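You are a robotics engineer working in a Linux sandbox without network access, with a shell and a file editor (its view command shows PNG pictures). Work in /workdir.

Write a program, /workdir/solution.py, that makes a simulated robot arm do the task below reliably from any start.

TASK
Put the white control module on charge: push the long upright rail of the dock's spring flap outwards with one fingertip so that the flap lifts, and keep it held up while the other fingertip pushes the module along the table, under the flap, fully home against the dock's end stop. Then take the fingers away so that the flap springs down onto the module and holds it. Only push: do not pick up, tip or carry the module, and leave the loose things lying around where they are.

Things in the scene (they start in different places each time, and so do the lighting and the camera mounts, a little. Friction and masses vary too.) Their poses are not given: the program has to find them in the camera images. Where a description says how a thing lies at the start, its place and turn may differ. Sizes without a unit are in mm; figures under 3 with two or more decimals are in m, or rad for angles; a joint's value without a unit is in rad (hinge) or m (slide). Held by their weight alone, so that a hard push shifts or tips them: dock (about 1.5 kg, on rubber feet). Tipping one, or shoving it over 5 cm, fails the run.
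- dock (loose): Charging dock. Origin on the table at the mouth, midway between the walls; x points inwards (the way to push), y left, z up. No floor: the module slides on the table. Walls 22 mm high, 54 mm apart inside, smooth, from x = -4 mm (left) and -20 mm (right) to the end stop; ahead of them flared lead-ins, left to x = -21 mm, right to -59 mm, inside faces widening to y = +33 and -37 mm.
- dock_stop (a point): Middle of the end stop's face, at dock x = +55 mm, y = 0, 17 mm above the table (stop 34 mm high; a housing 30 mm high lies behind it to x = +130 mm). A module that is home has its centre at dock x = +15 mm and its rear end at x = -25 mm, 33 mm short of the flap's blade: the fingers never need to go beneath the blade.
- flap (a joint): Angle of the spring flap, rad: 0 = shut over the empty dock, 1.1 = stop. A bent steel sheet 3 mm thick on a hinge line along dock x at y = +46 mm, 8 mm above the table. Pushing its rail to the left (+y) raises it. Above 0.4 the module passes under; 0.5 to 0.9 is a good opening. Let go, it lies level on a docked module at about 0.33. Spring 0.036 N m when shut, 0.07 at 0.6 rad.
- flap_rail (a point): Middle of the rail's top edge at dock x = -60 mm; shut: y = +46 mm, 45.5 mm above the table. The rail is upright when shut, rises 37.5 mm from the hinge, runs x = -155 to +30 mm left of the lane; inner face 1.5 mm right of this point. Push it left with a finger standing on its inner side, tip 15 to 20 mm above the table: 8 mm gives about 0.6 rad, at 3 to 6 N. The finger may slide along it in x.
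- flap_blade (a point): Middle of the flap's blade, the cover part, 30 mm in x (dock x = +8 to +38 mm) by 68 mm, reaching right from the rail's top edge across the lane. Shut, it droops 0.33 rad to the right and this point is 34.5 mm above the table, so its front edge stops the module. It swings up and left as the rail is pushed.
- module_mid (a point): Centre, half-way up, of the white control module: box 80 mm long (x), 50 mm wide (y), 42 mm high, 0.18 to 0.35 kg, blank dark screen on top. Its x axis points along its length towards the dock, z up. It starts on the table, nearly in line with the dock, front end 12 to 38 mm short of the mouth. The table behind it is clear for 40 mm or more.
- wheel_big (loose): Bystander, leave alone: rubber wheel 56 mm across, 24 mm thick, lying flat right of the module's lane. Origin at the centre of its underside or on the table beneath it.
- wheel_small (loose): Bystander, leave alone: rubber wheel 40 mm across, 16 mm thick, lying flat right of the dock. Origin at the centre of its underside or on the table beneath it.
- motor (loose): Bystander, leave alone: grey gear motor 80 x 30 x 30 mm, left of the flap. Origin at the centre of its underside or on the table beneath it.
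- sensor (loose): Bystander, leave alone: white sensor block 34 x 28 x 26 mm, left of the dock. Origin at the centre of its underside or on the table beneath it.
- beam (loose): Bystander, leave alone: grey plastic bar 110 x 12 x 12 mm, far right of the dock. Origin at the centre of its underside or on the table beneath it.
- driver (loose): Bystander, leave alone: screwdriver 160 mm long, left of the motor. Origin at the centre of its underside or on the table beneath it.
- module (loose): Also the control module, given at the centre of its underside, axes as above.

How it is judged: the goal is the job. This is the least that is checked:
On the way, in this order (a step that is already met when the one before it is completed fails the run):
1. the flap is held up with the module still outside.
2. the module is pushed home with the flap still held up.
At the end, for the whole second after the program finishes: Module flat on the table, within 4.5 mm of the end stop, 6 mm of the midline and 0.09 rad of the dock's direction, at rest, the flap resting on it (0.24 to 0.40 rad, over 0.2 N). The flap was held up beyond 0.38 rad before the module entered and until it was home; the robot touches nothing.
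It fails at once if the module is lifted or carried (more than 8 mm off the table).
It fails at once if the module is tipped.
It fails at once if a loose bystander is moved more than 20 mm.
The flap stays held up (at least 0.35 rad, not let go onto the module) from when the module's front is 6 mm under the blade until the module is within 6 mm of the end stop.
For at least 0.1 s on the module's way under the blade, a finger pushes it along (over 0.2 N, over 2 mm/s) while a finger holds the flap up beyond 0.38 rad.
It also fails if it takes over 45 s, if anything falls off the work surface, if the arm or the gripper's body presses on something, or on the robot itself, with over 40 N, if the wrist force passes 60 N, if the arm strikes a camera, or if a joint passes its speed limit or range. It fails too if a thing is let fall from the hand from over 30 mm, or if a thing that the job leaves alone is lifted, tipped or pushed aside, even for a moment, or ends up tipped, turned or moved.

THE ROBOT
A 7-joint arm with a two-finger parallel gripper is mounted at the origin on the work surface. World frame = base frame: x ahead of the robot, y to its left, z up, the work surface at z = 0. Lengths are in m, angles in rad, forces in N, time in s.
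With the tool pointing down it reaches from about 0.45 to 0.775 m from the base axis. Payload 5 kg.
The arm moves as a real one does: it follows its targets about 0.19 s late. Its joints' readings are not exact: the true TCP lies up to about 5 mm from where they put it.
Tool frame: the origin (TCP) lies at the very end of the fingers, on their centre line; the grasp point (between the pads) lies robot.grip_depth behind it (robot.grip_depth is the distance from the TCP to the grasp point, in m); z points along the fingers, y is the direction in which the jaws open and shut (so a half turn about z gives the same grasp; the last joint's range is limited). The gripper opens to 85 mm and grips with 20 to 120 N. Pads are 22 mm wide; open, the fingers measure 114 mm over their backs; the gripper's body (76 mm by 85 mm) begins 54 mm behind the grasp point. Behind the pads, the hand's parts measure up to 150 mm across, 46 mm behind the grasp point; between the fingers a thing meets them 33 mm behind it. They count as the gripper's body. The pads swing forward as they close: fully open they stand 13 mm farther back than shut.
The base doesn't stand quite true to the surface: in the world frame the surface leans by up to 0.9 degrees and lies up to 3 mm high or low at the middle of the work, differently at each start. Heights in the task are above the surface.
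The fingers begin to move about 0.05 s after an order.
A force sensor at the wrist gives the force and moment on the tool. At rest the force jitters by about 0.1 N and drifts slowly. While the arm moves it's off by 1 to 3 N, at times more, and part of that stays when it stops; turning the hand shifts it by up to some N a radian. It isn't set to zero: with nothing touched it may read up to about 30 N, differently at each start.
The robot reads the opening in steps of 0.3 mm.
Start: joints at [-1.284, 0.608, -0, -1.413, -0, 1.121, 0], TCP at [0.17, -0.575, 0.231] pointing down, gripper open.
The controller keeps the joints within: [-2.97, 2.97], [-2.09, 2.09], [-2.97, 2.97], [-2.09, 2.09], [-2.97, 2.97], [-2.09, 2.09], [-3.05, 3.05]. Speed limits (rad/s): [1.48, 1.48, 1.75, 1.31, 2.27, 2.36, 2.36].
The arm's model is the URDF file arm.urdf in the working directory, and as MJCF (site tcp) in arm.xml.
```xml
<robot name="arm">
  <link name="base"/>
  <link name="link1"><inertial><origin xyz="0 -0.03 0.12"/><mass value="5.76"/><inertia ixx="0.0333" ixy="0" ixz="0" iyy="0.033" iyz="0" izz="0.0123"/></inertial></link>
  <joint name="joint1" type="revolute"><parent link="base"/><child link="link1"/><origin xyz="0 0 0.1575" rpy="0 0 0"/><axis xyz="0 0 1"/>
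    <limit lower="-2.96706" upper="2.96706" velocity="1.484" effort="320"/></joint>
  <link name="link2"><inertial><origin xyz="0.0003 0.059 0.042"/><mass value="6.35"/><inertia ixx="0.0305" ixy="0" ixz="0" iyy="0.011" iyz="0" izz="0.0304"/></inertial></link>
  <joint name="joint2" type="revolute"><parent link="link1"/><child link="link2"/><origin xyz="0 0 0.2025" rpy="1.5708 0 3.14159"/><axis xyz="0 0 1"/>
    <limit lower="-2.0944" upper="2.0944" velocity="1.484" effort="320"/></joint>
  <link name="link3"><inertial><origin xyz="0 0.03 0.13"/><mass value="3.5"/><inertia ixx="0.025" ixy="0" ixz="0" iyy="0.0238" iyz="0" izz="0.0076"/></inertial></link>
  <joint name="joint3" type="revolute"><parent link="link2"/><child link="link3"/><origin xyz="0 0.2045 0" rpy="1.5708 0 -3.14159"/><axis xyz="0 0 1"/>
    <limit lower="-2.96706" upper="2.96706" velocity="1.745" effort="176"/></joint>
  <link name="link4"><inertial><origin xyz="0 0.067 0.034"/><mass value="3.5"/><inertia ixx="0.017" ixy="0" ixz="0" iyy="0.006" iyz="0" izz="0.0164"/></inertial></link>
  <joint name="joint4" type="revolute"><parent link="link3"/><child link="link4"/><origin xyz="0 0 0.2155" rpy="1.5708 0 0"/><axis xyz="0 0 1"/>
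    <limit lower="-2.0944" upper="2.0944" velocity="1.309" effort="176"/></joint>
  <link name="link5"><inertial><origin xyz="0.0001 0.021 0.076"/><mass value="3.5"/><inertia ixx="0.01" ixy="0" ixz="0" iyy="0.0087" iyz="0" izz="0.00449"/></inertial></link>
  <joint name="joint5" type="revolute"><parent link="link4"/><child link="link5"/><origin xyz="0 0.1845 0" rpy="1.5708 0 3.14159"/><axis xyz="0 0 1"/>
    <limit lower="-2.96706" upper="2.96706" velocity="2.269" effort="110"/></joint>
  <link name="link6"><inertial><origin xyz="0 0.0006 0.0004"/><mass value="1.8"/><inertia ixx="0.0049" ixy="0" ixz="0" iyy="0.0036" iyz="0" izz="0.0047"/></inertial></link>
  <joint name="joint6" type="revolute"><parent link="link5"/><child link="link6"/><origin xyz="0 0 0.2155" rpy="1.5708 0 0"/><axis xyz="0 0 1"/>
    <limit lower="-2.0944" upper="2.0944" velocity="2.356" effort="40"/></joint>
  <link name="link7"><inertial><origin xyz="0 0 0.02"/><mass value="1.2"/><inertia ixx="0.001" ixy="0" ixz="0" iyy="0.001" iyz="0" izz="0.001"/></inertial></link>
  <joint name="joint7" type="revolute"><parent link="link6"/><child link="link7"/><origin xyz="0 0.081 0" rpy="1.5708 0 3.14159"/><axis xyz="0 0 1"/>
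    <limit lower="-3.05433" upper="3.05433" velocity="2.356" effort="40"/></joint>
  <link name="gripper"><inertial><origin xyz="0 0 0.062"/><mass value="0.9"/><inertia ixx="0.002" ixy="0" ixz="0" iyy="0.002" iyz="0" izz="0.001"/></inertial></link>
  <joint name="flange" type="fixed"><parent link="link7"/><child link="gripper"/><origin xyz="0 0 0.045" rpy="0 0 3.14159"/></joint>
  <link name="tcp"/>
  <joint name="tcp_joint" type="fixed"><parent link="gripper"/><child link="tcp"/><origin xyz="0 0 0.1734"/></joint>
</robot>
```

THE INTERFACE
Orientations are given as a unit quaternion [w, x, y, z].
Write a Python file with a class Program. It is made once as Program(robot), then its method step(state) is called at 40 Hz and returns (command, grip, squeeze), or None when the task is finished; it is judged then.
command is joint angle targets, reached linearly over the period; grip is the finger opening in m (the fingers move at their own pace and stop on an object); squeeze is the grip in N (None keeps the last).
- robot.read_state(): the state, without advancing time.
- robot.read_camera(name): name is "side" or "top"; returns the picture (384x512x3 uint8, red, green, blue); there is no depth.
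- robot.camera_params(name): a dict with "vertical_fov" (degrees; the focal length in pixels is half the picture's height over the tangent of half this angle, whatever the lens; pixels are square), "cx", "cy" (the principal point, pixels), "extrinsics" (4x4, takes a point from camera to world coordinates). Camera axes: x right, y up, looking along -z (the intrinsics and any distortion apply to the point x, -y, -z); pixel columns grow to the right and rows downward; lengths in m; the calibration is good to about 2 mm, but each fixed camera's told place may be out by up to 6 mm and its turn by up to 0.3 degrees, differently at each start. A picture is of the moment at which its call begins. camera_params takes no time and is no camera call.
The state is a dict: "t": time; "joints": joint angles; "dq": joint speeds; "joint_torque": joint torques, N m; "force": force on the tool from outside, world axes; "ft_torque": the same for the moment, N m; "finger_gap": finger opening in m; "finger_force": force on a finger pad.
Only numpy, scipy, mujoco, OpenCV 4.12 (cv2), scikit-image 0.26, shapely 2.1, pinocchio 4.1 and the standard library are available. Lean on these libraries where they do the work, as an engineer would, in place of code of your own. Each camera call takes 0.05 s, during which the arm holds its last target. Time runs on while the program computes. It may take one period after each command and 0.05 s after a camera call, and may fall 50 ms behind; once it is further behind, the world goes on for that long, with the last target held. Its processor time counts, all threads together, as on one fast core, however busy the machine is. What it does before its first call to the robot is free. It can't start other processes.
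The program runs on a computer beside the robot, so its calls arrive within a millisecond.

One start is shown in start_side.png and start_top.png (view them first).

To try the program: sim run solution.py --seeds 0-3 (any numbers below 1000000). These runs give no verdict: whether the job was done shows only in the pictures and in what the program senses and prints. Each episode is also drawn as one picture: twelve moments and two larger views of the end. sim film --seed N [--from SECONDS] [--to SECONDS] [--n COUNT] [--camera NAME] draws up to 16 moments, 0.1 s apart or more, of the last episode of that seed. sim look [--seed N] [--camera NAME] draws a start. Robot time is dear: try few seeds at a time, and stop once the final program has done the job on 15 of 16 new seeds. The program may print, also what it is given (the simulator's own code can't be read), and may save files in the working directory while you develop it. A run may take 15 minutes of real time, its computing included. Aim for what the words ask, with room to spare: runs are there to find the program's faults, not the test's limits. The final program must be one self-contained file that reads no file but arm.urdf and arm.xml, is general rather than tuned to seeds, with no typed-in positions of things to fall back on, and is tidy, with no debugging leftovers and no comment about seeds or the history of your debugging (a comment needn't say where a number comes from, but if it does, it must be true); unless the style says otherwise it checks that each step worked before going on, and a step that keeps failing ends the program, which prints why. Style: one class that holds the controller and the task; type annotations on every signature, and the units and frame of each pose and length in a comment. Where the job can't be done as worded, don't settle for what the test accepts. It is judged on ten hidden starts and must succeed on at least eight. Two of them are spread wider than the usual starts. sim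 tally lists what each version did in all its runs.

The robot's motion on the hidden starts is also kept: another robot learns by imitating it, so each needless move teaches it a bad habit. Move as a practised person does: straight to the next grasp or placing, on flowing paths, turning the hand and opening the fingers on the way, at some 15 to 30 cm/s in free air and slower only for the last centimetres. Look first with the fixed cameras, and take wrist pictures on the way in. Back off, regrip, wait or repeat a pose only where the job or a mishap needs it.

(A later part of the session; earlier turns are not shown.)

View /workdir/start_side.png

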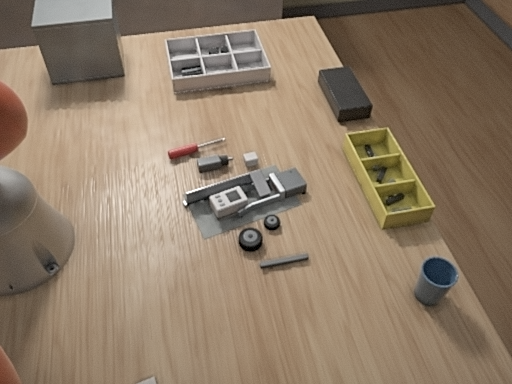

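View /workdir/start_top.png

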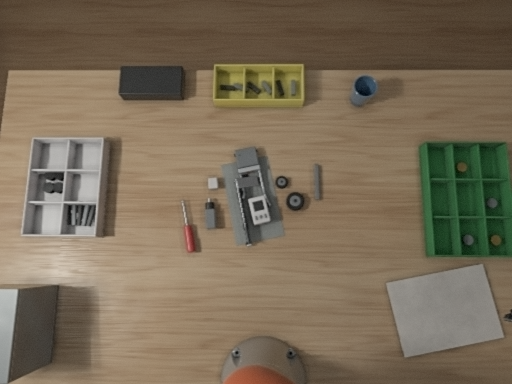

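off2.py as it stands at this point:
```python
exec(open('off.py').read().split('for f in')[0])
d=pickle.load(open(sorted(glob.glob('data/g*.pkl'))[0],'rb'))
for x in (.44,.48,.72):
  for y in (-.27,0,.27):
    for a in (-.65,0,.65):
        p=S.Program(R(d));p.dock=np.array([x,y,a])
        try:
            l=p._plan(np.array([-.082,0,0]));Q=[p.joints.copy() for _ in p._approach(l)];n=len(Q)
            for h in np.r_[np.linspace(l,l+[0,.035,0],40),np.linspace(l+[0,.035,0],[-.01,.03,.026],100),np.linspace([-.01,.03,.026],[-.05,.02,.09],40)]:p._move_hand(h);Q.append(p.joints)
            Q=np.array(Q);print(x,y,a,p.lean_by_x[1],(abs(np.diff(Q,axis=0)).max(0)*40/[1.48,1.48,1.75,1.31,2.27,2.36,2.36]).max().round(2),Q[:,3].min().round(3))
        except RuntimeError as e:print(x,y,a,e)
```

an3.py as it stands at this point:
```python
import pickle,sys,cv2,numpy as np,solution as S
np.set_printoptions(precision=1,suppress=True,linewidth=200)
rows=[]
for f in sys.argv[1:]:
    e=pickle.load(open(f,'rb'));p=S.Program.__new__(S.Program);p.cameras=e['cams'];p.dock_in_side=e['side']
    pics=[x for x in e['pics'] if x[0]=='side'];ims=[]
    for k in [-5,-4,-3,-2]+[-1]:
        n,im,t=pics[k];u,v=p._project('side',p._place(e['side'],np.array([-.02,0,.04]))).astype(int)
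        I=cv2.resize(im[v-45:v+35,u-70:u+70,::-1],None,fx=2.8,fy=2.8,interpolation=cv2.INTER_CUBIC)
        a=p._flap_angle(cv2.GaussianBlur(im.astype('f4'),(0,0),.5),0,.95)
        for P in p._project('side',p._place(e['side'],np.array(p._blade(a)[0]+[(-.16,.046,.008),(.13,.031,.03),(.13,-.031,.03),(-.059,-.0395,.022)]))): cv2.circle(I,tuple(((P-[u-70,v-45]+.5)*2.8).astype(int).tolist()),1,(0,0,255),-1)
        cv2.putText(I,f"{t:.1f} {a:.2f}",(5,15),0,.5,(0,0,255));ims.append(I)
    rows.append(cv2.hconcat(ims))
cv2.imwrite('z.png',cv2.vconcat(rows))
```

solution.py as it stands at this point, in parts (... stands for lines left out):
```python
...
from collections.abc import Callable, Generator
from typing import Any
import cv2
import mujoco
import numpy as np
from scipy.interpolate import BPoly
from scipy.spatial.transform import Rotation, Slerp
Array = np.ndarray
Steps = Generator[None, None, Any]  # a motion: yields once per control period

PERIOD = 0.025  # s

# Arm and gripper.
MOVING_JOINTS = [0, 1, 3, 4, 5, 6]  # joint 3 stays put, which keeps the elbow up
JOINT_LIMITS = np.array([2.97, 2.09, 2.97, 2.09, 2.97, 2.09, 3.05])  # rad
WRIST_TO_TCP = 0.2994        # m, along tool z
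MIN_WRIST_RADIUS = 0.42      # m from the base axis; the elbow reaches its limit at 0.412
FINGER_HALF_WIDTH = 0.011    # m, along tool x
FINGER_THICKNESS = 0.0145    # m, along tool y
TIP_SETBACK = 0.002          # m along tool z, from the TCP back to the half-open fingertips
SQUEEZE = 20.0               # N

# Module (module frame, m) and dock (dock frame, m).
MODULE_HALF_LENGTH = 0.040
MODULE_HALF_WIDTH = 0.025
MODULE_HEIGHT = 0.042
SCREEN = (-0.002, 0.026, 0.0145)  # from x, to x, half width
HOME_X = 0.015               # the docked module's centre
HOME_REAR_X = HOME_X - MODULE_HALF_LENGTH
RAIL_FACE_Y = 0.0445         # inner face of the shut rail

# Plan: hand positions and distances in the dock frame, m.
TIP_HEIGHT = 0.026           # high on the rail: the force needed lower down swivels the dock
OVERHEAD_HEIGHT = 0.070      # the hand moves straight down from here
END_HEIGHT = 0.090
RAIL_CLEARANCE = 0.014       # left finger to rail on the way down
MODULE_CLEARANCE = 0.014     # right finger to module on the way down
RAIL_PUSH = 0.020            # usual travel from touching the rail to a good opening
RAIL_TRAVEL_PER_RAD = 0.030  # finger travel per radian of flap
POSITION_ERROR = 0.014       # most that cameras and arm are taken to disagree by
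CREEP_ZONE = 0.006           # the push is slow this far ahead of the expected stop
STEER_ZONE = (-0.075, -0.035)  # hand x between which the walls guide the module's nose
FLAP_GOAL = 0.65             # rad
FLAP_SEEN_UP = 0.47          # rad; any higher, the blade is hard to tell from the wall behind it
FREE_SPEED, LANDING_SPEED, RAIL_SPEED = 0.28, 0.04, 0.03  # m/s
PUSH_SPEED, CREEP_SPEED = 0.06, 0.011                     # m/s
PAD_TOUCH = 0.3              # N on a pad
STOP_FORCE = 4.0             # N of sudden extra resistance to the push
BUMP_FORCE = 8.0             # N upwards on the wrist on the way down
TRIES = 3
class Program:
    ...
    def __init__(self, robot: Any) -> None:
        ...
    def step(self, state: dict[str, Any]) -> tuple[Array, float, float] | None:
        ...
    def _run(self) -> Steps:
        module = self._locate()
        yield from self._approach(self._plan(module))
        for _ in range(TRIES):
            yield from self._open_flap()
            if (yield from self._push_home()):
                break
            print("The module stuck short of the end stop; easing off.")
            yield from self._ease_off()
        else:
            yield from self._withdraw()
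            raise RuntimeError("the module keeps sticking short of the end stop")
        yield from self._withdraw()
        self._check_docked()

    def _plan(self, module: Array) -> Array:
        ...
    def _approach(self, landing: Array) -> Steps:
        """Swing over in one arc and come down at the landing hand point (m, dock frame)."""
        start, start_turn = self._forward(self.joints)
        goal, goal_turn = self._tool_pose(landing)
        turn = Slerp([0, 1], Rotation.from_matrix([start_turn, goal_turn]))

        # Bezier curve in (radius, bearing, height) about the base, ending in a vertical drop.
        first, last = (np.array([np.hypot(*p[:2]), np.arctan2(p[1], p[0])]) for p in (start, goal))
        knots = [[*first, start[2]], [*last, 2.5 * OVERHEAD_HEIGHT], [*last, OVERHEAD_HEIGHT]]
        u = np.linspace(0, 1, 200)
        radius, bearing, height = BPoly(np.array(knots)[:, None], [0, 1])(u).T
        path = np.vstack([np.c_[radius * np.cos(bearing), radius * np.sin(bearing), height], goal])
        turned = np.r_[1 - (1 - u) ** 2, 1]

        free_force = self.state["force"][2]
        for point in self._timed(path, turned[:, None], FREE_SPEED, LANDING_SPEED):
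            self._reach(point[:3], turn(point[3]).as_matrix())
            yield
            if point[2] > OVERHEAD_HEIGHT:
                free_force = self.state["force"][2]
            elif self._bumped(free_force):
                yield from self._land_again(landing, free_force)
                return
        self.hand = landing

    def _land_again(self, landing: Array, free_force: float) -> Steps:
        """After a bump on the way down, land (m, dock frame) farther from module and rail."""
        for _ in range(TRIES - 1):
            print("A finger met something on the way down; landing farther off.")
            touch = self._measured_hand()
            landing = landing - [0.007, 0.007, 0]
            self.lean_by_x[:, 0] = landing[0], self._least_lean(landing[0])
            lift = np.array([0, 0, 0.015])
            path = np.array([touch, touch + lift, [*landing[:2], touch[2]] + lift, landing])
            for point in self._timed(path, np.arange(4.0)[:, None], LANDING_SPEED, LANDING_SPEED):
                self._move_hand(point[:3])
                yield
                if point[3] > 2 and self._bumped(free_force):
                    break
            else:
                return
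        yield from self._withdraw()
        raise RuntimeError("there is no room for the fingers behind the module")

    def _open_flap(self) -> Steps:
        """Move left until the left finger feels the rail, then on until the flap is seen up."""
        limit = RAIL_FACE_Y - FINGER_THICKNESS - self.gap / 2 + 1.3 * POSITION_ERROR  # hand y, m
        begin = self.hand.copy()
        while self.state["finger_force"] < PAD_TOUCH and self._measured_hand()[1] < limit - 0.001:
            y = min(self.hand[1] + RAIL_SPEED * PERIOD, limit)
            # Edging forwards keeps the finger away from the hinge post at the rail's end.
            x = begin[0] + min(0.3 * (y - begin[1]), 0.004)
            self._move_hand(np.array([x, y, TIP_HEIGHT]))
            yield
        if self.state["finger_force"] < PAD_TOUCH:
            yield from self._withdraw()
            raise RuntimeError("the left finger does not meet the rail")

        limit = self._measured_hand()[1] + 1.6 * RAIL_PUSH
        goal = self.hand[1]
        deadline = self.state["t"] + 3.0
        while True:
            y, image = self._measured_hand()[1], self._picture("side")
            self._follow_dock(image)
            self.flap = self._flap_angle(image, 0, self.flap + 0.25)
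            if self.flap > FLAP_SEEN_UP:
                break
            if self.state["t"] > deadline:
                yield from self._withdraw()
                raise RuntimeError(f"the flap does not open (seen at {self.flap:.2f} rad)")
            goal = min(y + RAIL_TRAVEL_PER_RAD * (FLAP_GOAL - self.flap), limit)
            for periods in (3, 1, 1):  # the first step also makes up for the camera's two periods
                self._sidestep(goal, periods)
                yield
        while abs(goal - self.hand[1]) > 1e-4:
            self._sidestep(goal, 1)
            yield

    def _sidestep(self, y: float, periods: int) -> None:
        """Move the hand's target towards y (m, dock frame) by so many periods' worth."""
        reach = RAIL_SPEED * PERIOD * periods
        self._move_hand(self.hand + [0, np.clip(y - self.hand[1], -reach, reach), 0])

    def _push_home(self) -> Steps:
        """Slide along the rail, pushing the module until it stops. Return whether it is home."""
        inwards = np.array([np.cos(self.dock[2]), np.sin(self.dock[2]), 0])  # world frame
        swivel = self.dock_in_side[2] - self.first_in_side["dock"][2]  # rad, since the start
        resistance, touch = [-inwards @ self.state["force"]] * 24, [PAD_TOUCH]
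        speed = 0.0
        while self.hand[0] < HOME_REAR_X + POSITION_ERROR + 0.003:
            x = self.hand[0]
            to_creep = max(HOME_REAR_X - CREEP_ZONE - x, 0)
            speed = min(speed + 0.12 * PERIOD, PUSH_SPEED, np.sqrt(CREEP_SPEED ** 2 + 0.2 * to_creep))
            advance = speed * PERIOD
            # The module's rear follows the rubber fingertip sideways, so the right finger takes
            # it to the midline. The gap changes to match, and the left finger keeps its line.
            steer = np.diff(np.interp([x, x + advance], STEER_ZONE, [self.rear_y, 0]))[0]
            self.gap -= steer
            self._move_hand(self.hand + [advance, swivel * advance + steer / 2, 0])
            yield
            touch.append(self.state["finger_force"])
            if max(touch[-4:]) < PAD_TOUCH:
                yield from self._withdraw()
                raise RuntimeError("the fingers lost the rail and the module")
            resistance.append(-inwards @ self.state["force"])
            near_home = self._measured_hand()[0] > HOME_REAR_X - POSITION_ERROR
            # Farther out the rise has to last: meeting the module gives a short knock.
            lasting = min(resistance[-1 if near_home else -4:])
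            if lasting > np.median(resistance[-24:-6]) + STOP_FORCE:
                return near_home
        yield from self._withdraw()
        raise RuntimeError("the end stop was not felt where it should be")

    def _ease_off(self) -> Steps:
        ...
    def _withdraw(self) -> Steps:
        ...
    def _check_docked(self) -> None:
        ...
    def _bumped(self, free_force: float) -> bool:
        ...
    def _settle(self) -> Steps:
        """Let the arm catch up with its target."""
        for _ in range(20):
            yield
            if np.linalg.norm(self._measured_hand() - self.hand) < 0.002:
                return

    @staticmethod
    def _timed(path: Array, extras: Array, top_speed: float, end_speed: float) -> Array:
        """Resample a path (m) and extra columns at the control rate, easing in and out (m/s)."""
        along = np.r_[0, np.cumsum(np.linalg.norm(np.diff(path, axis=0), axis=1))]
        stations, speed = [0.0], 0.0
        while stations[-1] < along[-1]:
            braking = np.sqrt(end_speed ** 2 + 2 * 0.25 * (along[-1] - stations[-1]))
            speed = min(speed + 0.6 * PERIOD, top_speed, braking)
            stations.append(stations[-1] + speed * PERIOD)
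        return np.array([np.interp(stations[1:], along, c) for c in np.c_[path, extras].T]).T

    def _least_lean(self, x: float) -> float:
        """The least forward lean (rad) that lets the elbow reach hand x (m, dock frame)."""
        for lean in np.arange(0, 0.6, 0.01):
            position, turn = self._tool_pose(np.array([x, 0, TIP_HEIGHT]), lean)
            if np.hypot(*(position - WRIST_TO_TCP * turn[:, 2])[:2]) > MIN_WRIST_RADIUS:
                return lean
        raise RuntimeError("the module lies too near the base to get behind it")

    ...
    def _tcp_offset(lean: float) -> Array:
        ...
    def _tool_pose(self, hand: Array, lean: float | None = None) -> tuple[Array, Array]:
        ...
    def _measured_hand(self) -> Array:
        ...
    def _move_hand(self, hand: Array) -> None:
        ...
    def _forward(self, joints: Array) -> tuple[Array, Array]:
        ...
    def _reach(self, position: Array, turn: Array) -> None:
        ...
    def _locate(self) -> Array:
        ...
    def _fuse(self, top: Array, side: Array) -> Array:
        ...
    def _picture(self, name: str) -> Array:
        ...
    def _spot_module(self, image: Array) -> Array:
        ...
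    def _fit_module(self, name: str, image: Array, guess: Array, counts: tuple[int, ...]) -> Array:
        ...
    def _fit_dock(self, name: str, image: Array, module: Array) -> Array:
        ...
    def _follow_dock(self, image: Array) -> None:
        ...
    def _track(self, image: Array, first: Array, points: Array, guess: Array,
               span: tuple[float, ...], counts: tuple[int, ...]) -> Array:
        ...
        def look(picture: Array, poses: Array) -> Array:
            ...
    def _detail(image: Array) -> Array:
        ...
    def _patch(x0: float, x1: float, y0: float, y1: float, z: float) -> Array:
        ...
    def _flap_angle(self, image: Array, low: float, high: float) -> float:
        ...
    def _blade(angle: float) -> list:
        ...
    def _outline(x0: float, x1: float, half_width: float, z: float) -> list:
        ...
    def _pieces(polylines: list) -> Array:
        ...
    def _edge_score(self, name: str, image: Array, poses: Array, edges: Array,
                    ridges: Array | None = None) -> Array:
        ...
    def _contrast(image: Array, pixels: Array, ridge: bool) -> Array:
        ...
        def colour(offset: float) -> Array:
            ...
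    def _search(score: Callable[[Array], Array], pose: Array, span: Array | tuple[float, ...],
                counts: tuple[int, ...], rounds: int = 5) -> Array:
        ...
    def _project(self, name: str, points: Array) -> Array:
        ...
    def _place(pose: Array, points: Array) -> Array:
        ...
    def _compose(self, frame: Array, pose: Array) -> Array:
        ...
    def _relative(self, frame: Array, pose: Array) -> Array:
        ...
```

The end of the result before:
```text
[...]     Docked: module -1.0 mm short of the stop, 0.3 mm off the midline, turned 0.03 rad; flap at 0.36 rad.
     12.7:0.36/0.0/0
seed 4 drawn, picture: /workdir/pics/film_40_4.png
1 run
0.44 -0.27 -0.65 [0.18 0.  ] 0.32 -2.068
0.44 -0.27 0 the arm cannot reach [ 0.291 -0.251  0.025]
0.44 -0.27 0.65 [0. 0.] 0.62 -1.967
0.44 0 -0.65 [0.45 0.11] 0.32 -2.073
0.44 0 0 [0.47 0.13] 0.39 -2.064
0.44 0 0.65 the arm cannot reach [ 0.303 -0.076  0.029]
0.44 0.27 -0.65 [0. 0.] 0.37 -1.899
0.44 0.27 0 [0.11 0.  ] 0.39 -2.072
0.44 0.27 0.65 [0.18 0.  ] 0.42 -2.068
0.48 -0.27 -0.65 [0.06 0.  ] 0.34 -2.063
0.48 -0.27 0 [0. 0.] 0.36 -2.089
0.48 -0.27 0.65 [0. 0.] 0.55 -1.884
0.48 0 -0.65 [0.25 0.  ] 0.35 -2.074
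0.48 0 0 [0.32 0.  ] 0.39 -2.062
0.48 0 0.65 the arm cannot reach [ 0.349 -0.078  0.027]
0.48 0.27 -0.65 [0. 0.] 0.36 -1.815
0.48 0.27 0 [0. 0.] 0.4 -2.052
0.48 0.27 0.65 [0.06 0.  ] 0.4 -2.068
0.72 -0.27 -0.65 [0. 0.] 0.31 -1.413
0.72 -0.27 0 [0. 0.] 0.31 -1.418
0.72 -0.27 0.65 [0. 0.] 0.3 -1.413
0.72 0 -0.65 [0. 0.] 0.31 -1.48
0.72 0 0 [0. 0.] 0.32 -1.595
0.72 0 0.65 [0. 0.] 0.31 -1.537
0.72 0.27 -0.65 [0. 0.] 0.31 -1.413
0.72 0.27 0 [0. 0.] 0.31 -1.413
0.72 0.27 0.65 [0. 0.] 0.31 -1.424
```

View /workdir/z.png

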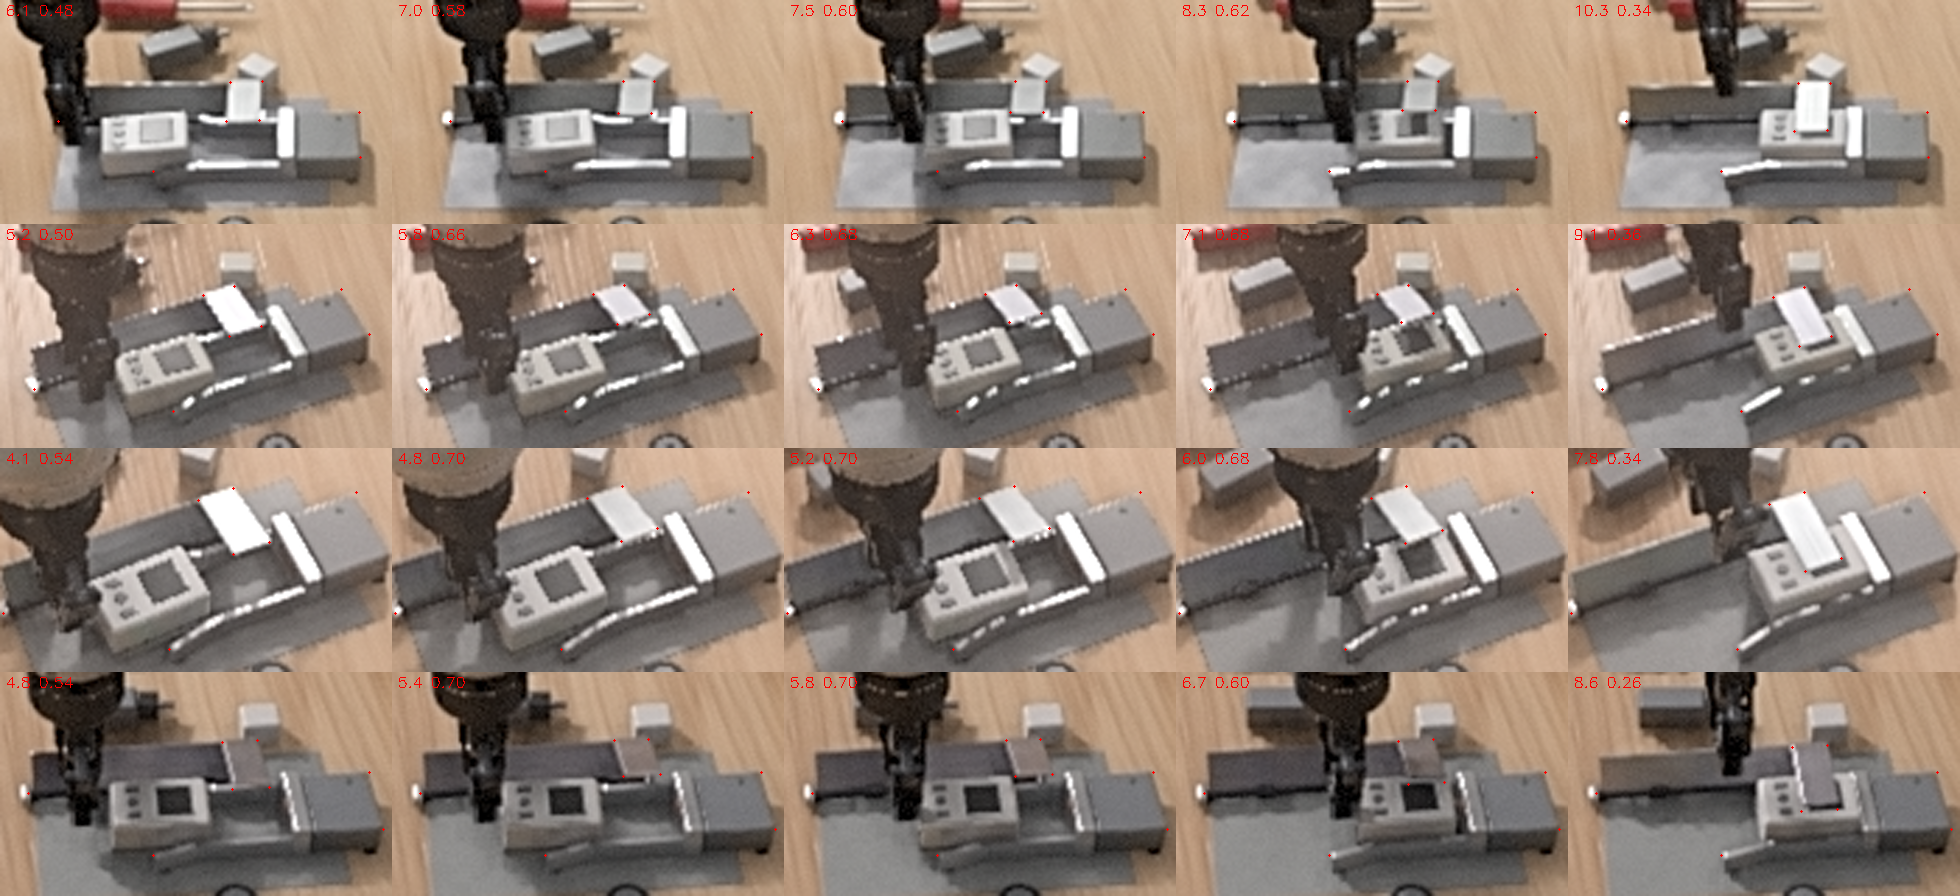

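```bash
cd /workdir; python - <<'E'
s=open('solution.py').read()
def R(a,b):
    global s
    assert s.count(a)==1,a
    s=s.replace(a,b)
R("TIP_HEIGHT = 0.026           # high on the rail: the force needed lower down swivels the dock",
"""TIP_HEIGHT = 0.030           # high on the rail: the force needed lower down swivels the dock
RAIL_LEVER = 0.025           # wanted height of the finger's contact above the hinge
TIP_TRIM = 0.005             # most that the tips are lowered to get that lever""")
R("RAIL_FACE_Y = 0.0445         # inner face of the shut rail","RAIL_FACE_Y = 0.0445         # inner face of the shut rail\nSPRING = (0.057, 0.036)      # the flap's spring: N m per rad, N m when shut")
# opening, split in two steps
R("""            yield from self._open_flap()
""","""            yield from self._meet_rail()
            yield from self._open_flap()
""")
R('''    def _open_flap(self) -> Steps:
        """Move left until the left finger feels the rail, then on until the flap is seen up."""
''','''    def _meet_rail(self) -> Steps:
        """Move left until the left finger feels the rail."""
''')
R("np.array([x, y, TIP_HEIGHT])","np.array([x, y, begin[2]])")
R('''        limit = self._measured_hand()[1] + 1.6 * RAIL_PUSH
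        goal = self.hand[1]
''','''    def _open_flap(self) -> Steps:
        """Push the rail on until the flap is seen up, then the little further to FLAP_GOAL."""
        limit = self._measured_hand()[1] + 1.8 * RAIL_PUSH  # hand y, m
        goal = self.hand.copy()
''')
R('''            y, image = self._measured_hand()[1], self._picture("side")''','''            (_, y, z), image = self._measured_hand(), self._picture("side")''')
R('''            goal = min(y + RAIL_TRAVEL_PER_RAD * (FLAP_GOAL - self.flap), limit)
''','''            goal[1] = min(y + RAIL_TRAVEL_PER_RAD * (FLAP_GOAL - self.flap), limit)
            if 0.08 < self.flap < 0.22:
                # The spring's force tells how high the contact really is (the pad reading is about
                # half of it). A finger that stands high comes down, lest the rail slip under it.
                lever = np.polyval(SPRING, self.flap) / (2 * max(self.state["finger_force"], PAD_TOUCH))
                goal[2] = np.clip(z + RAIL_LEVER - lever, TIP_HEIGHT - TIP_TRIM, TIP_HEIGHT)
''')
R("while abs(goal - self.hand[1]) > 1e-4:","while np.linalg.norm(goal - self.hand) > 1e-4:")
R('''    def _sidestep(self, y: float, periods: int) -> None:
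        """Move the hand's target towards y (m, dock frame) by so many periods' worth."""
        reach = RAIL_SPEED * PERIOD * periods
        self._move_hand(self.hand + [0, np.clip(y - self.hand[1], -reach, reach), 0])
''','''    def _sidestep(self, goal: Array, periods: int) -> None:
        """Move the target towards a hand point (m, dock frame) by so many periods' worth."""
        reach = RAIL_SPEED * PERIOD * periods * np.array([0, 1, 0.4])
        self._move_hand(self.hand + np.clip(goal - self.hand, -reach, reach))
''')
R('''        swivel = self.dock_in_side[2] - self.first_in_side["dock"][2]  # rad, since the start
''','''        shift, _, swivel = self._relative(self.first_in_side["dock"], self.dock_in_side)
        stop_x = HOME_REAR_X + shift  # m, dock frame: hand x with the module home
''')
R("self.hand[0] < HOME_REAR_X + POS","self.hand[0] < stop_x + POS");R("max(HOME_REAR_X - CREEP","max(stop_x - CREEP");R("> HOME_REAR_X - POSITION","> stop_x - POSITION")
# landing
R("FREE_SPEED, LANDING_SPEED):","FREE_SPEED, LANDING_SPEED, LANDING_ZONE):")
R("END_HEIGHT =","LANDING_ZONE = 0.022         # the last stretch down, past the tops of rail and module, is slow\nEND_HEIGHT =")
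R('''top_speed: float, end_speed: float) -> Array:
        """Resample a path (m) and extra columns at the control rate, easing in and out (m/s)."""''','''top_speed: float, end_speed: float,
               slow_zone: float = 0.0) -> Array:
        """Resample a path (m) and extra columns at the control rate.

        The speed (m/s) eases up to top_speed and is down to end_speed for the last slow_zone (m).
        """''')
R("2 * 0.25 * (along[-1] - stations[-1]))","2 * 0.3 * max(along[-1] - slow_zone - stations[-1], 0))")
R("""            path = np.array([touch, touch + lift, [*landing[:2], touch[2]] + lift, landing])
            for point in self._timed(path, np.arange(4.0)[:, None], LANDING_SPEED, LANDING_SPEED):""","""            path = np.array([touch + lift, [*landing[:2], touch[2]] + lift, landing])
            self._move_hand(path[0])
            yield from self._settle()
            for point in self._timed(path, np.arange(3.0)[:, None], LANDING_SPEED, LANDING_SPEED):""")
R("point[3] > 2 and","point[3] > 1 and")
R('''            position, turn = self._tool_pose(np.array([x, 0, TIP_HEIGHT]), lean)
            if np.hypot(*(position - WRIST_TO_TCP * turn[:, 2])[:2]) > MIN_WRIST_RADIUS:
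''','''            positions, turn = self._tool_pose(lane, lean)
            wrists = positions - WRIST_TO_TCP * turn[:, 2]
            if np.hypot(wrists[:, 0], wrists[:, 1]).min() > MIN_WRIST_RADIUS:
''')
R("        for lean in np.arange(0, 0.6","        lane = np.array([[x, y, TIP_HEIGHT] for y in (-0.015, 0.015, 0.045)])  # the sideways travel\n        for lean in np.arange(0, 0.6")
R("MIN_WRIST_RADIUS = 0.42 ","MIN_WRIST_RADIUS = 0.418")
open('solution.py','w').write(s)
m=open('mk.py').read()
m=m.replace("'yext',","'z',round(s.hand[2]*1e3,1),'yext',")
open('mk.py','w').write(m)
E
python off2.py; python mk.py; rm data/r_*
cat dbg.py - > d1.py <<'E'
B2=Program
class Program(B2):
    nxt=[-.085,-.06,-.03]
    def step(s,st):
        if s.nxt and s.flap>.4 and s.hand[0]>s.nxt[0]: s.nxt=s.nxt[1:];s._picture('side')
        return super().step(st)
E
cat dbg.py - > d2.py <<'E'
B2=Program
class Program(B2):
    def _approach(s,l):
        l=l+[.021,0,0]; return super()._approach(l)
E
for k in 3 7 15; do sim run d1.py --seeds $k-$k | grep -v drawn; done;  python an3.py data/r_*; sim run d2.py --seeds 2-2
```

View /workdir/z.png

```text
0.44 -0.27 -0.65 [0.18 0.  ] 0.32 -2.066
0.44 -0.27 0 [0.21 0.  ] 0.35 -2.043
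0.44 -0.27 0.65 [0. 0.] 0.62 -1.967
0.44 0 -0.65 [0.48 0.14] 0.32 -2.051
0.44 0 0 [0.46 0.12] 0.39 -2.069
0.44 0 0.65 [0.56 0.22] 0.48 -2.039
0.44 0.27 -0.65 [0. 0.] 0.37 -1.899
0.44 0.27 0 [0.14 0.  ] 0.39 -2.052
0.44 0.27 0.65 [0.19 0.  ] 0.42 -2.059
0.48 -0.27 -0.65 [0.06 0.  ] 0.34 -2.063
0.48 -0.27 0 [0.07 0.  ] 0.33 -2.043
0.48 -0.27 0.65 [0. 0.] 0.55 -1.885
0.48 0 -0.65 [0.29 0.  ] 0.34 -2.049
0.48 0 0 [0.31 0.  ] 0.39 -2.066
0.48 0 0.65 [0.37 0.05] 0.44 -2.038
0.48 0.27 -0.65 [0. 0.] 0.36 -1.815
0.48 0.27 0 [0. 0.] 0.4 -2.052
0.48 0.27 0.65 [0.07 0.  ] 0.4 -2.061
0.72 -0.27 -0.65 [0. 0.] 0.31 -1.413
0.72 -0.27 0 [0. 0.] 0.31 -1.419
0.72 -0.27 0.65 [0. 0.] 0.3 -1.413
0.72 0 -0.65 [0. 0.] 0.31 -1.48
0.72 0 0 [0. 0.] 0.32 -1.595
0.72 0 0.65 [0. 0.] 0.31 -1.537
0.72 0.27 -0.65 [0. 0.] 0.31 -1.413
0.72 0.27 0 [0. 0.] 0.31 -1.413
0.72 0.27 0.65 [0. 0.] 0.31 -1.425
seed 3: ran (10.58 s, 0.16 s of it while the program computed)
  peaks (forces smoothed over 0.04 s; joint_speed as a share of its limit): {'wrist_N': 14.42, 'joint_speed': 0.38}
  printed:
    dock [ 0.511 -0.041  0.061] side-fused [ 0.2 -2.1  5.6] mod [-75.5  -0.6 -58.1] gap 44.8 lean [0.18 0.  ]
    6.2:0.02/0.6/0 9.6:0.10/0.7/0 13.2:0.20/0.7/3 16.9:0.30/0.8/0 20.6:0.40/0.9/3 24.3:0.50/1.0/3
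    push 5.2 8.3 True xerr 1.7 z 25.0 yext 28.4
    Docked: module 1.1 mm short of the stop, -1.4 mm off the midline, turned -0.05 rad; flap at 0.34 rad.
     20.2:0.34/0.0/0
1 run
seed 7: ran (11.6 s, 0.17 s of it while the program computed)
  peaks (forces smoothed over 0.04 s; joint_speed as a share of its limit): {'wrist_N': 9.81, 'joint_speed': 0.39}
  printed:
    dock [ 0.497  0.183 -0.196] side-fused [-1.   5.3 -1.9] mod [-70.4   2.7  45. ] gap 37.9 lean [0.04 0.  ]
    1.7:0.02/0.5/0 5.0:0.12/0.9/0 8.6:0.24/1.0/0 12.3:0.34/1.1/3 16.0:0.48/1.3/3
    push 6.1 9.3 True xerr 4.0 z 30.0 yext 21.8
    Docked: module 1.0 mm short of the stop, -0.2 mm off the midline, turned -0.01 rad; flap at 0.36 rad.
     13.6:0.36/0.0/0
1 run
seed 15: ran (10.61 s, 0.16 s of it while the program computed)
  peaks (forces smoothed over 0.04 s; joint_speed as a share of its limit): {'wrist_N': 13.06, 'joint_speed': 0.37}
  printed:
    dock [ 0.492 -0.092 -0.205] side-fused [-1.1 -3.9 -9.8] mod [-76.   -1.6  -6.6] gap 45.3 lean [0.21 0.  ]
    1.7:0.02/0.6/0 5.1:0.12/0.7/-3 8.7:0.22/0.7/0 12.4:0.30/0.8/0 16.1:0.40/1.0/0 19.8:0.52/1.0/0
    push 5.0 8.3 True xerr 4.3 z 25.0 yext 23.6
    Docked: module 0.2 mm short of the stop, -1.6 mm off the midline, turned 0.02 rad; flap at 0.34 rad.
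     15.4:0.34/0.0/-5
1 run
seed 2: ran (12.42 s, 0.15 s of it while the program computed)
  peaks (forces smoothed over 0.04 s; joint_speed as a share of its limit): {'wrist_N': 45.92, 'joint_speed': 0.33}
  printed:
    dock [ 0.634 -0.073 -0.285] side-fused [-0.8  1.9  0.9] mod [-62.4   2.4 -63.8] gap 40.4 lean [0. 0.]
    A finger met something on the way down; landing farther off.
    A finger met something on the way down; landing farther off.
    Giving up: the flap does not open (seen at 0.26 rad)
    -10.9:0.00/0.3/0 -7.4:0.00/0.4/0 -3.8:0.00/0.4/0 -0.2:0.06/1.1/0 3.5:0.16/1.2/0 7.1:0.24/2.5/-5 10.8:0.26/2.8/-13 14.5:0.26/2.8/-33 18.3:0.26/2.9/-45 21.9:0.26/2.8/-63 23.9:0.26/2.8/-75 24.5:0.26/2.8/-75 24.6:0.26/2.8/-78 24.7:0.26/2.8/-78 24.7:0.26/2.9/-78 24.7:0.26/2.9/-78 24.7:0.26/2.9/-78 24.7:0.26/2.9/-78 24.7:0.26/2.9/-78 24.7:0.26/2.9/-78 24.7:0.26/2.9/-78 24.7:0.26/2.9/-78 24.7:0.26/2.9/-78 24.7:0.26/2.9/-78 24.7:0.26/2.9/-78 24.7:0.26/2.9/-78
seed 2 drawn, picture: /workdir/pics/film_44_2.png
1 run
```

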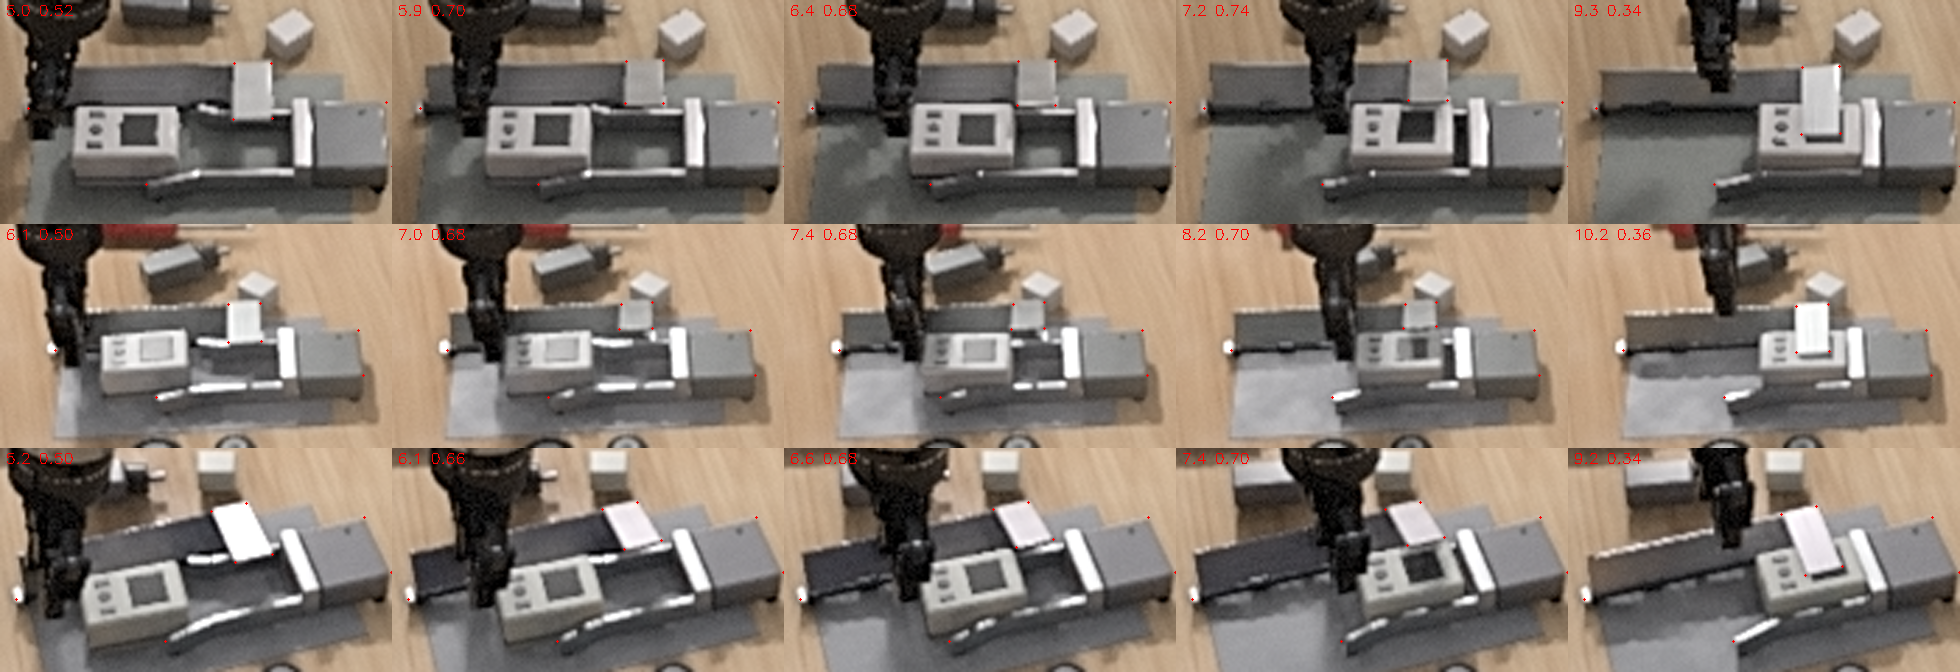

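```bash
cd /workdir; sed -i 's/landing = landing - \[0.007, 0.007, 0\]/landing = landing - [MODULE_CLEARANCE, RAIL_CLEARANCE \/ 2, 0]/' solution.py; python mk.py
cat dbg.py - > d2.py <<'E'
B2=Program
class Program(B2):
    def _approach(s,l):
        l=l+[.021,0,0]; return super()._approach(l)
E
sim run d2.py --seeds 2-2; sed -n 1,300p solution.py; awk 'length>110' solution.py
```

```text
seed 2: ran (11.05 s, 0.15 s of it while the program computed)
  peaks (forces smoothed over 0.04 s; joint_speed as a share of its limit): {'wrist_N': 45.92, 'joint_speed': 0.33}
  printed:
    dock [ 0.634 -0.073 -0.285] side-fused [-0.8  1.9  0.9] mod [-62.4   2.4 -63.8] gap 40.4 lean [0. 0.]
    A finger met something on the way down; landing farther off.
    -11.3:0.00/0.5/0 -7.9:0.00/0.3/0 -4.3:0.00/0.2/0 -0.7:0.04/0.9/0 3.0:0.14/0.8/0 6.8:0.26/0.9/0 10.5:0.38/1.0/3 14.2:0.52/1.2/0
    push 6.7 8.8 True xerr -4.1 z 27.5 yext 18.6
    Giving up: the result does not look right: module 1.7 mm short of the stop, 0.5 mm off the midline, turned -0.10 rad; flap at 0.34 rad
     10.3:0.34/0.0/0
seed 2 drawn, picture: /workdir/pics/film_45_2.png
1 run
"""Dock the control module: the left fingertip holds the flap up while the right one pushes.

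Lengths are in m, angles in rad, forces in N, times in s. Frames:
  world   the robot's base: x ahead, y left, z up.
  dock    origin on the table at the mouth: x inwards, y left, z up.
  module  origin at the centre of its underside: x towards the dock, z up.
A "pose" is the planar (x, y, yaw) of one frame in another.
The "hand" point, in the dock frame, is (x of the fingers' pushing edge, y midway between
the fingers, z of the lowest fingertip corner); it means the same however the hand leans.
"""
from collections.abc import Callable, Generator
from typing import Any

import cv2
import mujoco
import numpy as np
from scipy.interpolate import BPoly
from scipy.spatial.transform import Rotation, Slerp

Array = np.ndarray
Steps = Generator[None, None, Any]  # a motion: yields once per control period

PERIOD = 0.025  # s

# Arm and gripper.
MOVING_JOINTS = [0, 1, 3, 4, 5, 6]  # joint 3 stays put, which keeps the elbow up
JOINT_LIMITS = np.array([2.97, 2.09, 2.97, 2.09, 2.97, 2.09, 3.05])  # rad
WRIST_TO_TCP = 0.2994        # m, along tool z
MIN_WRIST_RADIUS = 0.418     # m from the base axis; the elbow reaches its limit at 0.412
FINGER_HALF_WIDTH = 0.011    # m, along tool x
FINGER_THICKNESS = 0.0145    # m, along tool y
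TIP_SETBACK = 0.002          # m along tool z, from the TCP back to the half-open fingertips
SQUEEZE = 20.0               # N

# Module (module frame, m) and dock (dock frame, m).
MODULE_HALF_LENGTH = 0.040
MODULE_HALF_WIDTH = 0.025
MODULE_HEIGHT = 0.042
SCREEN = (-0.002, 0.026, 0.0145)  # from x, to x, half width
HOME_X = 0.015               # the docked module's centre
HOME_REAR_X = HOME_X - MODULE_HALF_LENGTH
RAIL_FACE_Y = 0.0445         # inner face of the shut rail
SPRING = (0.057, 0.036)      # the flap's spring: N m per rad, N m when shut

# Plan: hand positions and distances in the dock frame, m.
TIP_HEIGHT = 0.030           # high on the rail: the force needed lower down swivels the dock
RAIL_LEVER = 0.025           # wanted height of the finger's contact above the hinge
TIP_TRIM = 0.005             # most that the tips are lowered to get that lever
OVERHEAD_HEIGHT = 0.070      # the hand moves straight down from here
LANDING_ZONE = 0.022         # the last stretch down, past the tops of rail and module, is slow
END_HEIGHT = 0.090
RAIL_CLEARANCE = 0.014       # left finger to rail on the way down
MODULE_CLEARANCE = 0.014     # right finger to module on the way down
RAIL_PUSH = 0.020            # usual travel from touching the rail to a good opening
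RAIL_TRAVEL_PER_RAD = 0.030  # finger travel per radian of flap
POSITION_ERROR = 0.014       # most that cameras and arm are taken to disagree by
CREEP_ZONE = 0.006           # the push is slow this far ahead of the expected stop
STEER_ZONE = (-0.075, -0.035)  # hand x between which the walls guide the module's nose
FLAP_GOAL = 0.65             # rad
FLAP_SEEN_UP = 0.47          # rad; any higher, the blade is hard to tell from the wall behind it
FREE_SPEED, LANDING_SPEED, RAIL_SPEED = 0.28, 0.04, 0.03  # m/s
PUSH_SPEED, CREEP_SPEED = 0.06, 0.011                     # m/s
PAD_TOUCH = 0.3              # N on a pad
STOP_FORCE = 4.0             # N of sudden extra resistance to the push
BUMP_FORCE = 8.0             # N upwards on the wrist on the way down
TRIES = 3


class Program:
    """Finds dock and module with the fixed cameras, then opens, pushes and lets go."""

    def __init__(self, robot: Any) -> None:
        cv2.setNumThreads(1)
        self.model = mujoco.MjModel.from_xml_path("arm.xml")
        self.data = mujoco.MjData(self.model)
        self.robot = robot
        self.cameras = {name: robot.camera_params(name) for name in ("top", "side")}
        self.state = robot.read_state()
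        self.joints = np.array(self.state["joints"])  # rad, the current target
        self.gap = self.state["finger_gap"]           # m, the current target
        self.dock = np.zeros(3)          # dock pose in the world, from both cameras
        self.dock_in_side = np.zeros(3)  # dock pose in the world as the side camera has it
        self.first_in_side: dict[str, Array] = {}  # starting world poses, by the side camera
        self.first_detail = np.empty(0)  # of the first side picture
        self.hand = np.zeros(3)          # m, dock frame: target of the hand point
        self.rear_y = 0.0                # m, dock frame: middle of the module's rear end at the start
        self.flap = 0.0                  # rad, as last seen
        self.lean_by_x = np.zeros((2, 2))  # rows: hand x (m, dock frame), lean there (rad)
        self.task = self._run()

    def step(self, state: dict[str, Any]) -> tuple[Array, float, float] | None:
        self.state = state
        try:
            next(self.task)
        except StopIteration:
            return None
        except RuntimeError as failure:
            print(f"Giving up: {failure}")
            return None
        return self.joints, self.gap, SQUEEZE

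    # ---------------------------------------------------------------- the task

    def _run(self) -> Steps:
        module = self._locate()
        yield from self._approach(self._plan(module))
        for _ in range(TRIES):
            yield from self._meet_rail()
            yield from self._open_flap()
            if (yield from self._push_home()):
                break
            print("The module stuck short of the end stop; easing off.")
            yield from self._ease_off()
        else:
            yield from self._withdraw()
            raise RuntimeError("the module keeps sticking short of the end stop")
        yield from self._withdraw()
        self._check_docked()

    def _plan(self, module: Array) -> Array:
        """Set the finger gap and lean for a module pose (dock frame); return the landing hand point."""
        # Pushing a little to the side that the nose is off to steers the nose to the midline.
        nose_y = module[1] + MODULE_HALF_LENGTH * np.sin(module[2])
        self.rear_y = 2 * module[1] - nose_y
        push_y = np.clip(module[1] + 0.5 * nose_y, -0.006, 0.008)
        self.gap = float(RAIL_FACE_Y + RAIL_PUSH - push_y - 1.5 * FINGER_THICKNESS)
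        landing = np.array([module[0] - MODULE_HALF_LENGTH - MODULE_CLEARANCE,
                            RAIL_FACE_Y - RAIL_CLEARANCE - FINGER_THICKNESS - self.gap / 2,
                            TIP_HEIGHT])
        xs = (landing[0], HOME_REAR_X - 0.020)
        self.lean_by_x = np.array([xs, [self._least_lean(x) for x in xs]])
        return landing

    def _approach(self, landing: Array) -> Steps:
        """Swing over in one arc and come down at the landing hand point (m, dock frame)."""
        start, start_turn = self._forward(self.joints)
        goal, goal_turn = self._tool_pose(landing)
        turn = Slerp([0, 1], Rotation.from_matrix([start_turn, goal_turn]))

        # Bezier curve in (radius, bearing, height) about the base, ending in a vertical drop.
        first, last = (np.array([np.hypot(*p[:2]), np.arctan2(p[1], p[0])]) for p in (start, goal))
        knots = [[*first, start[2]], [*last, 2.5 * OVERHEAD_HEIGHT], [*last, OVERHEAD_HEIGHT]]
        u = np.linspace(0, 1, 200)
        radius, bearing, height = BPoly(np.array(knots)[:, None], [0, 1])(u).T
        path = np.vstack([np.c_[radius * np.cos(bearing), radius * np.sin(bearing), height], goal])
        turned = np.r_[1 - (1 - u) ** 2, 1]

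        free_force = self.state["force"][2]
        for point in self._timed(path, turned[:, None], FREE_SPEED, LANDING_SPEED, LANDING_ZONE):
            self._reach(point[:3], turn(point[3]).as_matrix())
            yield
            if point[2] > OVERHEAD_HEIGHT:
                free_force = self.state["force"][2]
            elif self._bumped(free_force):
                yield from self._land_again(landing, free_force)
                return
        self.hand = landing

    def _land_again(self, landing: Array, free_force: float) -> Steps:
        """After a bump on the way down, land (m, dock frame) farther from module and rail."""
        for _ in range(TRIES - 1):
            print("A finger met something on the way down; landing farther off.")
            touch = self._measured_hand()
            landing = landing - [MODULE_CLEARANCE, RAIL_CLEARANCE / 2, 0]
            self.lean_by_x[:, 0] = landing[0], self._least_lean(landing[0])
            lift = np.array([0, 0, 0.015])
            path = np.array([touch + lift, [*landing[:2], touch[2]] + lift, landing])
            self._move_hand(path[0])
            yield from self._settle()
            for point in self._timed(path, np.arange(3.0)[:, None], LANDING_SPEED, LANDING_SPEED):
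                self._move_hand(point[:3])
                yield
                if point[3] > 1 and self._bumped(free_force):
                    break
            else:
                return
        yield from self._withdraw()
        raise RuntimeError("there is no room for the fingers behind the module")

    def _meet_rail(self) -> Steps:
        """Move left until the left finger feels the rail."""
        limit = RAIL_FACE_Y - FINGER_THICKNESS - self.gap / 2 + 1.3 * POSITION_ERROR  # hand y, m
        begin = self.hand.copy()
        while self.state["finger_force"] < PAD_TOUCH and self._measured_hand()[1] < limit - 0.001:
            y = min(self.hand[1] + RAIL_SPEED * PERIOD, limit)
            # Edging forwards keeps the finger away from the hinge post at the rail's end.
            x = begin[0] + min(0.3 * (y - begin[1]), 0.004)
            self._move_hand(np.array([x, y, begin[2]]))
            yield
        if self.state["finger_force"] < PAD_TOUCH:
            yield from self._withdraw()
            raise RuntimeError("the left finger does not meet the rail")

    def _open_flap(self) -> Steps:
        """Push the rail on until the flap is seen up, then the little further to FLAP_GOAL."""
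        limit = self._measured_hand()[1] + 1.8 * RAIL_PUSH  # hand y, m
        goal = self.hand.copy()
        deadline = self.state["t"] + 3.0
        while True:
            (_, y, z), image = self._measured_hand(), self._picture("side")
            self._follow_dock(image)
            self.flap = self._flap_angle(image, 0, self.flap + 0.25)
            if self.flap > FLAP_SEEN_UP:
                break
            if self.state["t"] > deadline:
                yield from self._withdraw()
                raise RuntimeError(f"the flap does not open (seen at {self.flap:.2f} rad)")
            goal[1] = min(y + RAIL_TRAVEL_PER_RAD * (FLAP_GOAL - self.flap), limit)
            if 0.08 < self.flap < 0.22:
                # The spring's force tells how high the contact really is (the pad reading is about
                # half of it). A finger that stands high comes down, lest the rail slip under it.
                lever = np.polyval(SPRING, self.flap) / (2 * max(self.state["finger_force"], PAD_TOUCH))
                goal[2] = np.clip(z + RAIL_LEVER - lever, TIP_HEIGHT - TIP_TRIM, TIP_HEIGHT)
            for periods in (3, 1, 1):  # the first step also makes up for the camera's two periods
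                self._sidestep(goal, periods)
                yield
        while np.linalg.norm(goal - self.hand) > 1e-4:
            self._sidestep(goal, 1)
            yield

    def _sidestep(self, goal: Array, periods: int) -> None:
        """Move the target towards a hand point (m, dock frame) by so many periods' worth."""
        reach = RAIL_SPEED * PERIOD * periods * np.array([0, 1, 0.4])
        self._move_hand(self.hand + np.clip(goal - self.hand, -reach, reach))

    def _push_home(self) -> Steps:
        """Slide along the rail, pushing the module until it stops. Return whether it is home."""
        inwards = np.array([np.cos(self.dock[2]), np.sin(self.dock[2]), 0])  # world frame
        shift, _, swivel = self._relative(self.first_in_side["dock"], self.dock_in_side)
        stop_x = HOME_REAR_X + shift  # m, dock frame: hand x with the module home
        resistance, touch = [-inwards @ self.state["force"]] * 24, [PAD_TOUCH]
        speed = 0.0
        while self.hand[0] < stop_x + POSITION_ERROR + 0.003:
            x = self.hand[0]
            to_creep = max(stop_x - CREEP_ZONE - x, 0)
            speed = min(speed + 0.12 * PERIOD, PUSH_SPEED, np.sqrt(CREEP_SPEED ** 2 + 0.2 * to_creep))
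            advance = speed * PERIOD
            # The module's rear follows the rubber fingertip sideways, so the right finger takes
            # it to the midline. The gap changes to match, and the left finger keeps its line.
            steer = np.diff(np.interp([x, x + advance], STEER_ZONE, [self.rear_y, 0]))[0]
            self.gap -= steer
            self._move_hand(self.hand + [advance, swivel * advance + steer / 2, 0])
            yield
            touch.append(self.state["finger_force"])
            if max(touch[-4:]) < PAD_TOUCH:
                yield from self._withdraw()
                raise RuntimeError("the fingers lost the rail and the module")
            resistance.append(-inwards @ self.state["force"])
            near_home = self._measured_hand()[0] > stop_x - POSITION_ERROR
            # Farther out the rise has to last: meeting the module gives a short knock.
            lasting = min(resistance[-1 if near_home else -4:])
            if lasting > np.median(resistance[-24:-6]) + STOP_FORCE:
                return near_home
        yield from self._withdraw()
        raise RuntimeError("the end stop was not felt where it should be")

    def _ease_off(self) -> Steps:
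        """Take the pushing finger a few mm off the module, keeping the flap up."""
        self._move_hand(np.array([self._measured_hand()[0] - 0.005, *self.hand[1:]]))
        yield from self._settle()

    def _withdraw(self) -> Steps:
        """Draw back from the module and rise, which lets the rail and the flap down gradually."""
        x, y, z = self._measured_hand() - [0.002, 0, 0]
        back = max(x - 0.014, self.lean_by_x[0, 0])
        knots = np.array([[x, y, z], [back, y - 0.008, z], [back, y - 0.008, END_HEIGHT]])
        path = BPoly(knots[:, None], [0, 1])(np.linspace(0, 1, 50))
        for point in self._timed(path, np.empty((len(path), 0)), 0.15, 0.02):
            self._move_hand(point)
            yield
        yield from self._settle()

    def _check_docked(self) -> None:
        image = self._picture("side")
        self._follow_dock(image)
        uncovered = self._patch(-0.044, -0.008, -0.028, 0.022, MODULE_HEIGHT)  # module frame
        home = self._compose(self.dock_in_side, np.array([HOME_X, 0, 0]))
        found = self._track(image, self.first_in_side["module"], uncovered, home,
                            (0.012, 0.008, 0.08), (13, 9, 5))
        x, y, yaw = self._relative(self.dock_in_side, found)
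        angle = self._flap_angle(image, 0.1, 0.6)
        seen = (f"module {1e3 * (HOME_X - x):.1f} mm short of the stop, {1e3 * y:.1f} mm off the "
                f"midline, turned {yaw:.2f} rad; flap at {angle:.2f} rad")
        if HOME_X - x > 0.0045 or abs(y) > 0.006 or abs(yaw) > 0.09 or not 0.2 < angle < 0.44:
            raise RuntimeError(f"the result does not look right: {seen}")
        print(f"Docked: {seen}.")

    # ---------------------------------------------------------------- the arm

    def _bumped(self, free_force: float) -> bool:
        """Whether a finger has landed on something; free_force is the world z force in free air."""
        return (self.state["finger_force"] > PAD_TOUCH
                or self.state["force"][2] > free_force + BUMP_FORCE)

    def _settle(self) -> Steps:
        """Let the arm catch up with its target."""
        for _ in range(20):
            yield
            if np.linalg.norm(self._measured_hand() - self.hand) < 0.002:
                return
        return np.stack([camera["cx"] - focal * x / z, camera["cy"] + focal * y / z], axis=-1).astype(np.float32)
        return np.stack(np.broadcast_arrays(pose[0] + cos * x - sin * y, pose[1] + sin * x + cos * y, z), axis=-1)
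```

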